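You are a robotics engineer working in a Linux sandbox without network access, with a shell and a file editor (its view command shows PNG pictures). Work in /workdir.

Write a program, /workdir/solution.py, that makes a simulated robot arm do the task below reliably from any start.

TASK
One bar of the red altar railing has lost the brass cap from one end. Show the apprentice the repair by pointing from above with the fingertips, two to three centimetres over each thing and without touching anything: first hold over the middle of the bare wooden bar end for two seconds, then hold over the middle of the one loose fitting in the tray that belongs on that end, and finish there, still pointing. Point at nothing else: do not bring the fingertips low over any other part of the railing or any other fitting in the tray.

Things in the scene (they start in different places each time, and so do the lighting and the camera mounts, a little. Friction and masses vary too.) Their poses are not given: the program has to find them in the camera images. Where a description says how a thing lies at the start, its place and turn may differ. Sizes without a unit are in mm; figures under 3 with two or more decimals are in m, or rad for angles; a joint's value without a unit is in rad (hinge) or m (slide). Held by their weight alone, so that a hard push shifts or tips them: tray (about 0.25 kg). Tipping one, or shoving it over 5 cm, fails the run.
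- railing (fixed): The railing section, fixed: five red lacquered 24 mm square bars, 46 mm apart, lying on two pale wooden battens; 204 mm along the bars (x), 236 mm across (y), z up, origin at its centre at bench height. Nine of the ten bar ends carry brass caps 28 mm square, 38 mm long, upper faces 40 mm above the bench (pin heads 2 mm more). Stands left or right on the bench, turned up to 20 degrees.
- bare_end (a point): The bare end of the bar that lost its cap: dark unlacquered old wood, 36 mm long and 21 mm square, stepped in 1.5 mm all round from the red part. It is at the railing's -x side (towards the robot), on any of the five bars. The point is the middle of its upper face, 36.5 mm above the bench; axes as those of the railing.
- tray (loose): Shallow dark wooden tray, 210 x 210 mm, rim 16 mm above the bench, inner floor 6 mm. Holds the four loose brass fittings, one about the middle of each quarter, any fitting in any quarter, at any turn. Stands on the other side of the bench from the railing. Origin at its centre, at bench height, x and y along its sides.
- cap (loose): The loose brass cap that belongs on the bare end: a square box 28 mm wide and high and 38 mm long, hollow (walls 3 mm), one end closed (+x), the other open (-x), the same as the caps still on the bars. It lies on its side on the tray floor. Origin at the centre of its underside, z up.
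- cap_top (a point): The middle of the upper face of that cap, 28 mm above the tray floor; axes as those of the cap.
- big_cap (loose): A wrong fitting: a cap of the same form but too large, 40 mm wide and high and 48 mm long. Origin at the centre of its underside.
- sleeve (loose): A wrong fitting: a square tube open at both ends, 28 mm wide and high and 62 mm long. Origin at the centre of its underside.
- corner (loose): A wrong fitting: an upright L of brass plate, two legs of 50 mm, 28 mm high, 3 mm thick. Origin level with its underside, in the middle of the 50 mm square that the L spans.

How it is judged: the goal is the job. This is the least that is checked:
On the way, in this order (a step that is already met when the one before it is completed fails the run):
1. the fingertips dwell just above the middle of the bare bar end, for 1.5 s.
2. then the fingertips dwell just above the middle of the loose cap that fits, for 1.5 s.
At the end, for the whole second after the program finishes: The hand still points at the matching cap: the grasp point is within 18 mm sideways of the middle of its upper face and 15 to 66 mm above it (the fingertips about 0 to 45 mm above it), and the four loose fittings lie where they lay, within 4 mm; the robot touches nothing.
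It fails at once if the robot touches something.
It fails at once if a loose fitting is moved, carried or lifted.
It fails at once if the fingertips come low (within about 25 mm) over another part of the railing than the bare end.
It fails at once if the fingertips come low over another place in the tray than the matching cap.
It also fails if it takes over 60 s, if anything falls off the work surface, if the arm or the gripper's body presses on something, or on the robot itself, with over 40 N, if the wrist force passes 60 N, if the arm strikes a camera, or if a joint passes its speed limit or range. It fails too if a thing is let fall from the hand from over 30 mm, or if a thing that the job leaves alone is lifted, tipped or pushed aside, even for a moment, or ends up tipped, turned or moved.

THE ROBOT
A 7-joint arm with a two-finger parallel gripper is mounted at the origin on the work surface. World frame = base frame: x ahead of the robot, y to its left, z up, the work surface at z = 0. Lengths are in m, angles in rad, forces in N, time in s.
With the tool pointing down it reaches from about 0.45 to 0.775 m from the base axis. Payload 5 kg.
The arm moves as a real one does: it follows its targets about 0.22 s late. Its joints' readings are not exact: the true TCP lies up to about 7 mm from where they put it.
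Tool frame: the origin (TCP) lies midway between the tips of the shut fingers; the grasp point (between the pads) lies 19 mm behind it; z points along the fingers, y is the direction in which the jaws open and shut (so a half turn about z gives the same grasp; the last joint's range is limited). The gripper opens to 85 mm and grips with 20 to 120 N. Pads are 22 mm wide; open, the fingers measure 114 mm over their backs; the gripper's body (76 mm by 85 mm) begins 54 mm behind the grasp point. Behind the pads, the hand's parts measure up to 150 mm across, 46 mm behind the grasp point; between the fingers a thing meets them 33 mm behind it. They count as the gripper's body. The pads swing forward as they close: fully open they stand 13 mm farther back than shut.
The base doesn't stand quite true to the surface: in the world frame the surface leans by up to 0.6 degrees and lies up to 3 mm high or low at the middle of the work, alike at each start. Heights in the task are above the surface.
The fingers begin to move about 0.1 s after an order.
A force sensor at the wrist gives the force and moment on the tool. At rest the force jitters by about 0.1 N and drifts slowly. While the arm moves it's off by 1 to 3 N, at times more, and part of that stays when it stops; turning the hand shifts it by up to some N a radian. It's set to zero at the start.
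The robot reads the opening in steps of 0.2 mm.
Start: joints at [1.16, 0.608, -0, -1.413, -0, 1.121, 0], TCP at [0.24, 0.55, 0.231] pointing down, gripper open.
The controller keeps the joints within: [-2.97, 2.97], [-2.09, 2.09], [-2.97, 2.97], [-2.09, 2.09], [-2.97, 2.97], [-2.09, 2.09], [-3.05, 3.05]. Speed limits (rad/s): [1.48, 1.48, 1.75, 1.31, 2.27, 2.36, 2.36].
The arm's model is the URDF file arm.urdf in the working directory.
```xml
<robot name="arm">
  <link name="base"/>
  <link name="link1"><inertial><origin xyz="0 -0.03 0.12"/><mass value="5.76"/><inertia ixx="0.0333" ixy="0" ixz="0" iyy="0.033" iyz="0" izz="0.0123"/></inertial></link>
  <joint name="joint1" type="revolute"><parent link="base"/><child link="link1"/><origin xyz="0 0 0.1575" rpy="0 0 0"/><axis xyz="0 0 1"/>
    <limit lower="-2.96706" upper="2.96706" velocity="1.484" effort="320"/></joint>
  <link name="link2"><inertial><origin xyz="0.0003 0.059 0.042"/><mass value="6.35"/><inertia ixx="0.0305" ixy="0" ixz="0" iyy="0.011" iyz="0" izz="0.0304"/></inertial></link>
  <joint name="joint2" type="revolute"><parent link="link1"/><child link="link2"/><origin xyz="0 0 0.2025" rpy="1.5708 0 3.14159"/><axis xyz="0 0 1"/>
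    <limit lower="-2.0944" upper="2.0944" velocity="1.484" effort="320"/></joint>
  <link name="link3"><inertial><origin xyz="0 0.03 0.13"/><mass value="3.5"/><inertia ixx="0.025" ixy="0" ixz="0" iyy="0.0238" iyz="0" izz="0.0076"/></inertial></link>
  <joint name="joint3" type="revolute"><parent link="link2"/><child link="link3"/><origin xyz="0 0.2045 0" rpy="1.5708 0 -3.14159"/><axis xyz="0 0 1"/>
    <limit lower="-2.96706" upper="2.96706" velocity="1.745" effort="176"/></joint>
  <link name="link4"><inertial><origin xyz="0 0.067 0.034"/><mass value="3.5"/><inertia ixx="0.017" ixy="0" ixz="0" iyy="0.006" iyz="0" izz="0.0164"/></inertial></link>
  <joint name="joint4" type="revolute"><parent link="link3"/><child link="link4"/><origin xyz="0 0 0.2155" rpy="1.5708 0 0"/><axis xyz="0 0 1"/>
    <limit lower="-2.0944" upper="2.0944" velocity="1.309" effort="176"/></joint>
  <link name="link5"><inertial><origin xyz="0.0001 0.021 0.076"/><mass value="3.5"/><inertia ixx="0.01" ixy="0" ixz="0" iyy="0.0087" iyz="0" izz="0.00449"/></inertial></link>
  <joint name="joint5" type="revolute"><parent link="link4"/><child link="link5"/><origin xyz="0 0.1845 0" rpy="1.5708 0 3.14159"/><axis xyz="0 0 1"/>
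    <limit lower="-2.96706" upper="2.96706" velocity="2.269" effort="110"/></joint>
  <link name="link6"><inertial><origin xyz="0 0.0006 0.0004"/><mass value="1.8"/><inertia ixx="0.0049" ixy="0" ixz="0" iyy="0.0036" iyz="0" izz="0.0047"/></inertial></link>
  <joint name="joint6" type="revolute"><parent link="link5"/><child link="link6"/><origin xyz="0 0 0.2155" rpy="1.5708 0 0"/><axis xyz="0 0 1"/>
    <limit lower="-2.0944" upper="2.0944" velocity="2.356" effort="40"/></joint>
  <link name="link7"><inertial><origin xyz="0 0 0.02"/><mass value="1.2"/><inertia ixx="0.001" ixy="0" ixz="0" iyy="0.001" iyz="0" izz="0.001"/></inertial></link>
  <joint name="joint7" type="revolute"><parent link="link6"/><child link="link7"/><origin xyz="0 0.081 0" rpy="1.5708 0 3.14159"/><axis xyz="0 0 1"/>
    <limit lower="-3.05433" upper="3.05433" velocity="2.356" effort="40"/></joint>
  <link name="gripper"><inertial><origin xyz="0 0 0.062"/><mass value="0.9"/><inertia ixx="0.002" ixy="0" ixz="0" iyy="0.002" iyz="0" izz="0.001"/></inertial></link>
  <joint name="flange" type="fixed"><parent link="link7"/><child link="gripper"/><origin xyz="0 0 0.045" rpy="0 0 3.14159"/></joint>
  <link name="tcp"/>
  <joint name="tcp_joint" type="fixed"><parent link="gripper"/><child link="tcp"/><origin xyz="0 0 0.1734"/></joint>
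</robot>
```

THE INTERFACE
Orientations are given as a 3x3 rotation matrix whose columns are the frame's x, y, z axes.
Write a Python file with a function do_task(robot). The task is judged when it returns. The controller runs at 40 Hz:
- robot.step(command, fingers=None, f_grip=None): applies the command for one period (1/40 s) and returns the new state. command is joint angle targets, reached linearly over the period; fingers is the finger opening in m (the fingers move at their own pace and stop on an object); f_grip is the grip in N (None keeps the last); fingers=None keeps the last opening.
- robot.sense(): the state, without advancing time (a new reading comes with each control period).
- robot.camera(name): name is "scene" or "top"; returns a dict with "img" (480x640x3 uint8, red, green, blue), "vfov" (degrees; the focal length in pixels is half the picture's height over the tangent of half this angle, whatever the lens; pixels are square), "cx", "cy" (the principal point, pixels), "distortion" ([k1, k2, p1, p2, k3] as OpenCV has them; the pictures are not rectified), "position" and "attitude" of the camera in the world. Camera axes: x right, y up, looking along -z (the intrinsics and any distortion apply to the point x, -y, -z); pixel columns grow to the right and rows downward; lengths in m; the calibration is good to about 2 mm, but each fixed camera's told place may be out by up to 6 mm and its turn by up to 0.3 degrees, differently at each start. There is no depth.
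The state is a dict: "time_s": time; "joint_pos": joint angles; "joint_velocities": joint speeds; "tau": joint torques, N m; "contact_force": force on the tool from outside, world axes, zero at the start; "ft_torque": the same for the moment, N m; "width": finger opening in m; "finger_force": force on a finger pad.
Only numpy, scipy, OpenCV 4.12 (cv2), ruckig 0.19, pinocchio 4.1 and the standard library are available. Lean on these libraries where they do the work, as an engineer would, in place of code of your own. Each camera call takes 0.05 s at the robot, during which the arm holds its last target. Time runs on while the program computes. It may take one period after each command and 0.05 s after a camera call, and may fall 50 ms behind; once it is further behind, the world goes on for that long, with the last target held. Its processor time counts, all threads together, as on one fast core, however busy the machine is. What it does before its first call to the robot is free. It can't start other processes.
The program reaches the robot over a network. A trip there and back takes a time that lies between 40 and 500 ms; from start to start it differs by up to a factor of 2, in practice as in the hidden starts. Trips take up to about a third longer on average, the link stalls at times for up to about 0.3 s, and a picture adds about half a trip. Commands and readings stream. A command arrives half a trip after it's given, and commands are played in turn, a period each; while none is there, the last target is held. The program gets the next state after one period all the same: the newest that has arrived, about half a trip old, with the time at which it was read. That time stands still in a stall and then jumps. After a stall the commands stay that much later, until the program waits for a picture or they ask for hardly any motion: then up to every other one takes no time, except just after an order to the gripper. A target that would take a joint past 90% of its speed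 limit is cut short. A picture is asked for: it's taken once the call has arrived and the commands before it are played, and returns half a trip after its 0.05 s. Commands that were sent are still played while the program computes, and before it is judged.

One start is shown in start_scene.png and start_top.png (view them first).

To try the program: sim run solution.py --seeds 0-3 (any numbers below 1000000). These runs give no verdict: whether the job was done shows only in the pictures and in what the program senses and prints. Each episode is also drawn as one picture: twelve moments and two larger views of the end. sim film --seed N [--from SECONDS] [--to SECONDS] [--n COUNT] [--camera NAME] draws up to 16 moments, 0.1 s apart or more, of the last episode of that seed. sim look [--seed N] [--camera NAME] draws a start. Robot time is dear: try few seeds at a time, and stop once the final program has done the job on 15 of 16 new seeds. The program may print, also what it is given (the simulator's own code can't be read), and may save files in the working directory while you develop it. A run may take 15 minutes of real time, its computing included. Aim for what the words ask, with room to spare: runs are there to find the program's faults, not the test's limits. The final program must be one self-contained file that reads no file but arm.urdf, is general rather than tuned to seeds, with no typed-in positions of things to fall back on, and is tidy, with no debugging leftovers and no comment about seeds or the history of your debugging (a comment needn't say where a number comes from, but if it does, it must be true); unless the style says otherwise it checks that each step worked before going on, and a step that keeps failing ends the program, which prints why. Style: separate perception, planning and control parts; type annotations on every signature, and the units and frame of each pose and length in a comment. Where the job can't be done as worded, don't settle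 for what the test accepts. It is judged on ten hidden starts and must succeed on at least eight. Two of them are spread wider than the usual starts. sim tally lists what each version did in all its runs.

View /workdir/start_scene.png

View /workdir/start_top.png

```bash
cd /workdir; ls -la; sim --help; sim run --help; sim look --help; nproc; python3 -c "import cv2,pinocchio,ruckig;print('ok')"
```

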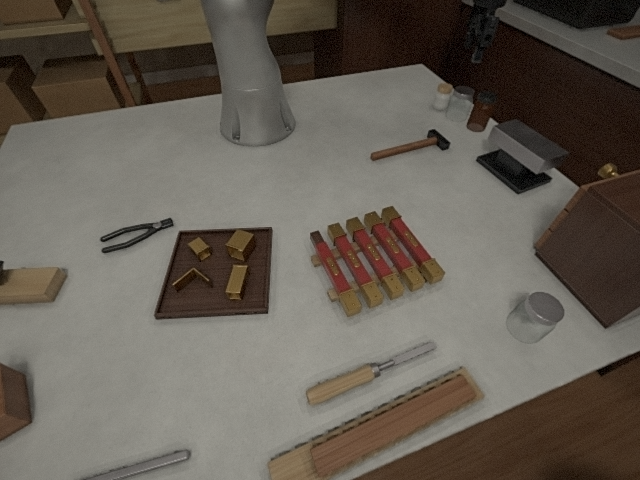

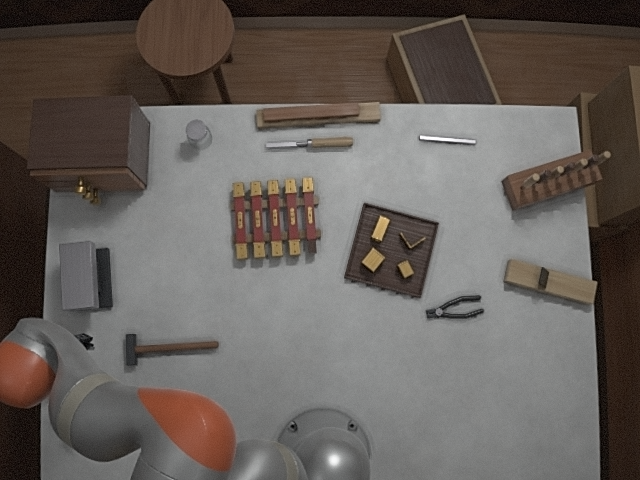

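```text
total 872
drwxr-xr-x  3 agent agent   4096 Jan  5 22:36 .
drwxr-xr-x 23 root  root    4096 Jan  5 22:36 ..
-rw-r--r--  1 agent agent   3293 Jan  1  1970 arm.urdf
drwxr-xr-x  2 agent agent   4096 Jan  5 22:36 pics
-rw-r--r--  1 agent agent 434342 Jan  1  1970 start_scene.png
-rw-r--r--  1 agent agent 436970 Jan  1  1970 start_top.png
usage: sim [-h] {run,look,film,tally} ...

positional arguments:
  {run,look,film,tally}

options:
  -h, --help            show this help message and exit
usage: sim run [-h] [--seeds SEEDS] [--film] program

positional arguments:
  program

options:
  -h, --help     show this help message and exit
  --seeds SEEDS
  --film
usage: sim look [-h] [--seed SEED] [--camera CAMERA]

options:
  -h, --help       show this help message and exit
  --seed SEED
  --camera CAMERA
4
ok
```

```bash
cd /workdir; mkdir -p data; cat > cap.py <<'E'
import numpy as np, pickle, time
def do_task(robot):
    out={'scene':[], 'top':[]}
    print(robot.sense())
    for i in range(4):
        for n in out:
            out[n].append(robot.camera(n)); print(robot.sense()['time_s'],end=' ')
    for n in out: print({k:v for k,v in out[n][0].items() if k!='img'})
    f='data/c_%d.pkl'%int(abs(out['top'][0]['position'][0])*1e6); print(f)
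    pickle.dump(out,open(f,'wb'))
E
sim run cap.py --seeds 0-5; ls data pics; sim tally
```

```text
seed 0: ran (3.73 s)
  peaks (forces smoothed over 0.04 s; joint_speed as a share of its limit): {'wrist_N': 0.03, 'joint_speed': 0.0}
  printed:
    {'time_s': 0.0, 'joint_pos': array([ 1.15998909e+00,  6.07794224e-01,  2.06127425e-05, -1.41319551e+00,
           -1.47813870e-07,  1.12057156e+00,  2.03119866e-05]), 'joint_velocities': array([-0.00189536, -0.00091358, -0.00168886, -0.00016646,  0.00094208,
            0.00313988,  0.00026934]), 'tau': array([ 3.53625131e-01, -5.83554058e+01, -3.87780893e-01,  2.37162100e+01,
           -6.40782491e-01,  4.00163570e-02,  8.46184334e-03]), 'contact_force': array([0., 0., 0.]), 'ft_torque': array([-0.0019098 , -0.00123533, -0.00287264]), 'finger_force': 0.0, 'width': 0.085405}
    0.2167 0.5167 0.8333 1.1167 1.4417 1.7583 2.0333 2.35 {'vfov': 72.44264273623463, 'cx': 324.4621327103702, 'cy': 232.55323341695257, 'distortion': array([-0.00463173,  0.        ,  0.        ,  0.        ,  0.        ]), 'position': array([ 0.94102347, -0.12866316,  0.59931391]), 'attitude': array([[ 0.33533466, -0.74207204,  0.58041343],
           [ 0.94206824,  0.25914325, -0.21296056],
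           [ 0.00762186,  0.61820212,  0.78598222]])}
    {'vfov': 41.14229102447725, 'cx': 315.5351646397524, 'cy': 241.1883142014504, 'distortion': array([-0.17391636,  0.        ,  0.        ,  0.        ,  0.        ]), 'position': array([0.27399095, 0.00794979, 1.65951802]), 'attitude': array([[-7.31237303e-03,  9.85725656e-01, -1.68200654e-01],
           [-9.99973148e-01, -7.28933923e-03,  7.54384566e-04],
           [-4.82455405e-04,  1.68201654e-01,  9.85752490e-01]])}
    data/c_273990.pkl
seed 1: ran (2.86 s)
  peaks (forces smoothed over 0.04 s; joint_speed as a share of its limit): {'wrist_N': 0.03, 'joint_speed': 0.0}
  printed:
    {'time_s': 0.0, 'joint_pos': array([ 1.16000218e+00,  6.07806219e-01,  2.35948479e-06, -1.41320854e+00,
            3.54956330e-06,  1.12060618e+00, -5.55864673e-06]), 'joint_velocities': array([-0.00160726, -0.0001819 ,  0.00206999,  0.00153794,  0.00118939,
            0.0016444 ,  0.00083379]), 'tau': array([ 3.54853020e-01, -5.83462692e+01, -3.83388564e-01,  2.37270862e+01,
           -6.32643664e-01,  4.35254772e-02,  8.31878771e-03]), 'contact_force': array([0., 0., 0.]), 'ft_torque': array([ 0.00283475, -0.00648579,  0.00191889]), 'finger_force': 0.0, 'width': 0.085405}
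    0.1417 0.35 0.55 0.75 0.9417 1.125 1.3167 1.4667 {'vfov': 72.44264273623463, 'cx': 324.4621327103702, 'cy': 232.55323341695257, 'distortion': array([-0.00463173,  0.        ,  0.        ,  0.        ,  0.        ]), 'position': array([ 0.94409429, -0.15003564,  0.56093752]), 'attitude': array([[ 0.39182847, -0.698675  ,  0.59860145],
           [ 0.91996951,  0.28957616, -0.2642002 ],
           [ 0.01124936,  0.65421624,  0.75622388]])}
    {'vfov': 41.14229102447725, 'cx': 315.5351646397524, 'cy': 241.1883142014504, 'distortion': array([-0.17391636,  0.        ,  0.        ,  0.        ,  0.        ]), 'position': array([0.25633312, 0.01849975, 1.68046169]), 'attitude': array([[-0.01987245,  0.98455624, -0.17393704],
           [-0.99978032, -0.02072835, -0.00310534],
           [-0.00666281,  0.17383712,  0.98475188]])}
    data/c_256333.pkl
seed 2: ran (3.07 s)
  peaks (forces smoothed over 0.04 s; joint_speed as a share of its limit): {'wrist_N': 0.03, 'joint_speed': 0.0}
  printed:
    {'time_s': 0.0, 'joint_pos': array([ 1.16001979e+00,  6.07806667e-01,  1.07775621e-05, -1.41319673e+00,
           -1.06905523e-05,  1.12061668e+00,  3.16414202e-06]), 'joint_velocities': array([ 0.00130297,  0.00060417,  0.0011235 , -0.00160278,  0.00094618,
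            0.00063913,  0.00022478]), 'tau': array([ 3.53460302e-01, -5.83546556e+01, -3.97044035e-01,  2.37161103e+01,
           -6.38279404e-01,  4.06364495e-02, -1.42090649e-03]), 'contact_force': array([0., 0., 0.]), 'ft_torque': array([ 0.00071392,  0.00372458, -0.00202855]), 'finger_force': 0.0, 'width': 0.085405}
    0.2417 0.4667 0.675 0.8833 1.0917 1.3 1.5167 1.7167 {'vfov': 72.44264273623463, 'cx': 324.4621327103702, 'cy': 232.55323341695257, 'distortion': array([-0.00463173,  0.        ,  0.        ,  0.        ,  0.        ]), 'position': array([ 0.96043413, -0.12249101,  0.58522974]), 'attitude': array([[ 0.31140708, -0.74083585,  0.59513685],
           [ 0.95022433,  0.24932889, -0.18683905],
           [-0.00996774,  0.62369652,  0.78160303]])}
    {'vfov': 41.14229102447725, 'cx': 315.5351646397524, 'cy': 241.1883142014504, 'distortion': array([-0.17391636,  0.        ,  0.        ,  0.        ,  0.        ]), 'position': array([0.26772377, 0.03544929, 1.68587181]), 'attitude': array([[ 0.01431109,  0.9849817 , -0.17206464],
           [-0.99971882,  0.01734896,  0.01616455],
           [ 0.01890693,  0.17178492,  0.98495303]])}
    data/c_267723.pkl
seed 3: ran (3.21 s)
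  peaks (forces smoothed over 0.04 s; joint_speed as a share of its limit): {'wrist_N': 0.03, 'joint_speed': 0.0}
  printed:
    {'time_s': 0.0, 'joint_pos': array([ 1.16000710e+00,  6.07804312e-01, -2.29528374e-06, -1.41319822e+00,
            2.11654708e-05,  1.12059928e+00,  7.29135950e-06]), 'joint_velocities': array([ 2.74564245e-04,  9.93012138e-04, -4.45993589e-04, -1.14406002e-03,
           -8.33225364e-06, -1.04983062e-03, -3.21491902e-05]), 'tau': array([ 3.62736400e-01, -5.83507539e+01, -3.92273882e-01,  2.37077663e+01,
           -6.38516940e-01,  4.59396003e-02,  1.02256492e-02]), 'contact_force': array([0., 0., 0.]), 'ft_torque': array([-0.00188665, -0.00262279, -0.0040107 ]), 'finger_force': 0.0, 'width': 0.085405}
    0.175 0.425 0.6583 0.8917 1.1333 1.375 1.6083 1.8417 {'vfov': 72.44264273623463, 'cx': 324.4621327103702, 'cy': 232.55323341695257, 'distortion': array([-0.00463173,  0.        ,  0.        ,  0.        ,  0.        ]), 'position': array([ 0.95964883, -0.1379331 ,  0.58648237]), 'attitude': array([[ 0.33679511, -0.73344082,  0.59045205],
           [ 0.94157695,  0.26326304, -0.21006051],
           [-0.00137725,  0.62670339,  0.77925667]])}
    {'vfov': 41.14229102447725, 'cx': 315.5351646397524, 'cy': 241.1883142014504, 'distortion': array([-0.17391636,  0.        ,  0.        ,  0.        ,  0.        ]), 'position': array([0.28074663, 0.01865002, 1.68685823]), 'attitude': array([[ 0.02322381,  0.98843121, -0.14988128],
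           [-0.999723  ,  0.02238872, -0.00725682],
           [-0.00381722,  0.15000829,  0.98867737]])}
    data/c_280746.pkl
seed 4: ran (2.83 s)
  peaks (forces smoothed over 0.04 s; joint_speed as a share of its limit): {'wrist_N': 0.03, 'joint_speed': 0.0}
  printed:
    {'time_s': 0.0, 'joint_pos': array([ 1.16000526e+00,  6.07806770e-01,  7.08155622e-06, -1.41318772e+00,
            6.27984579e-06,  1.12059839e+00, -2.11117082e-05]), 'joint_velocities': array([-4.94814873e-04, -9.72523834e-04, -9.61680463e-04,  2.98192325e-04,
            7.47289717e-04, -2.45728976e-04, -3.72574300e-05]), 'tau': array([ 3.56739153e-01, -5.83620499e+01, -3.95612717e-01,  2.37177859e+01,
           -6.42673324e-01,  5.26646856e-02, -3.63426290e-03]), 'contact_force': array([0., 0., 0.]), 'ft_torque': array([ 0.00744954, -0.00535057,  0.00799995]), 'finger_force': 0.0, 'width': 0.085405}
    0.1333 0.325 0.5167 0.7083 0.9 1.0917 1.275 1.475 {'vfov': 72.44264273623463, 'cx': 324.4621327103702, 'cy': 232.55323341695257, 'distortion': array([-0.00463173,  0.        ,  0.        ,  0.        ,  0.        ]), 'position': array([ 0.95722273, -0.11284984,  0.58613216]), 'attitude': array([[ 0.3317883 , -0.71158413,  0.61932588],
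           [ 0.94334705,  0.25276684, -0.21495411],
           [-0.00358712,  0.6555585 ,  0.75513587]])}
    {'vfov': 41.14229102447725, 'cx': 315.5351646397524, 'cy': 241.1883142014504, 'distortion': array([-0.17391636,  0.        ,  0.        ,  0.        ,  0.        ]), 'position': array([0.25736472, 0.0053932 , 1.683844  ]), 'attitude': array([[ 0.01193988,  0.98448345, -0.17507075],
           [-0.99988018,  0.0100298 , -0.01179109],
           [-0.00985221,  0.17519056,  0.98448525]])}
    data/c_257364.pkl
seed 5: ran (2.95 s)
  peaks (forces smoothed over 0.04 s; joint_speed as a share of its limit): {'wrist_N': 0.03, 'joint_speed': 0.0}
  printed:
    {'time_s': 0.0, 'joint_pos': array([ 1.16000809e+00,  6.07792891e-01,  3.67822960e-06, -1.41321818e+00,
            8.76623940e-06,  1.12058194e+00, -2.50759623e-05]), 'joint_velocities': array([-0.00089153, -0.00184405,  0.00054192, -0.00019717,  0.0008601 ,
           -0.00233592, -0.00117954]), 'tau': array([ 3.60550034e-01, -5.83642691e+01, -3.87238817e-01,  2.37035607e+01,
           -6.44322057e-01,  3.83673731e-02,  1.21903790e-02]), 'contact_force': array([0., 0., 0.]), 'ft_torque': array([-0.00062957,  0.00168516,  0.00270133]), 'finger_force': 0.0, 'width': 0.085405}
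    0.1167 0.5 0.6833 0.8583 1.0417 1.2333 1.4167 1.6 {'vfov': 72.44264273623463, 'cx': 324.4621327103702, 'cy': 232.55323341695257, 'distortion': array([-0.00463173,  0.        ,  0.        ,  0.        ,  0.        ]), 'position': array([ 0.94745713, -0.14085282,  0.58522061]), 'attitude': array([[ 0.3498793 , -0.73315036,  0.58315952],
           [ 0.93665922,  0.26319139, -0.23108396],
           [ 0.01593672,  0.62707324,  0.77879726]])}
    {'vfov': 41.14229102447725, 'cx': 315.5351646397524, 'cy': 241.1883142014504, 'distortion': array([-0.17391636,  0.        ,  0.        ,  0.        ,  0.        ]), 'position': array([0.26635071, 0.03035242, 1.67160834]), 'attitude': array([[-0.01615691,  0.98610833, -0.16531583],
           [-0.99982164, -0.01431662,  0.01231753],
           [ 0.00977965,  0.16548536,  0.98616376]])}
    data/c_266350.pkl
6 run
data:
c_256333.pkl
c_257364.pkl
c_266350.pkl
c_267723.pkl
c_273990.pkl
c_280746.pkl

pics:
version 1, cap.py: 6 runs, on seeds 0-5; peak wrist force 0 N, highest fall 0 mm, largest shift of a thing to be left alone 0 mm
The program as it stands hasn't run.
```

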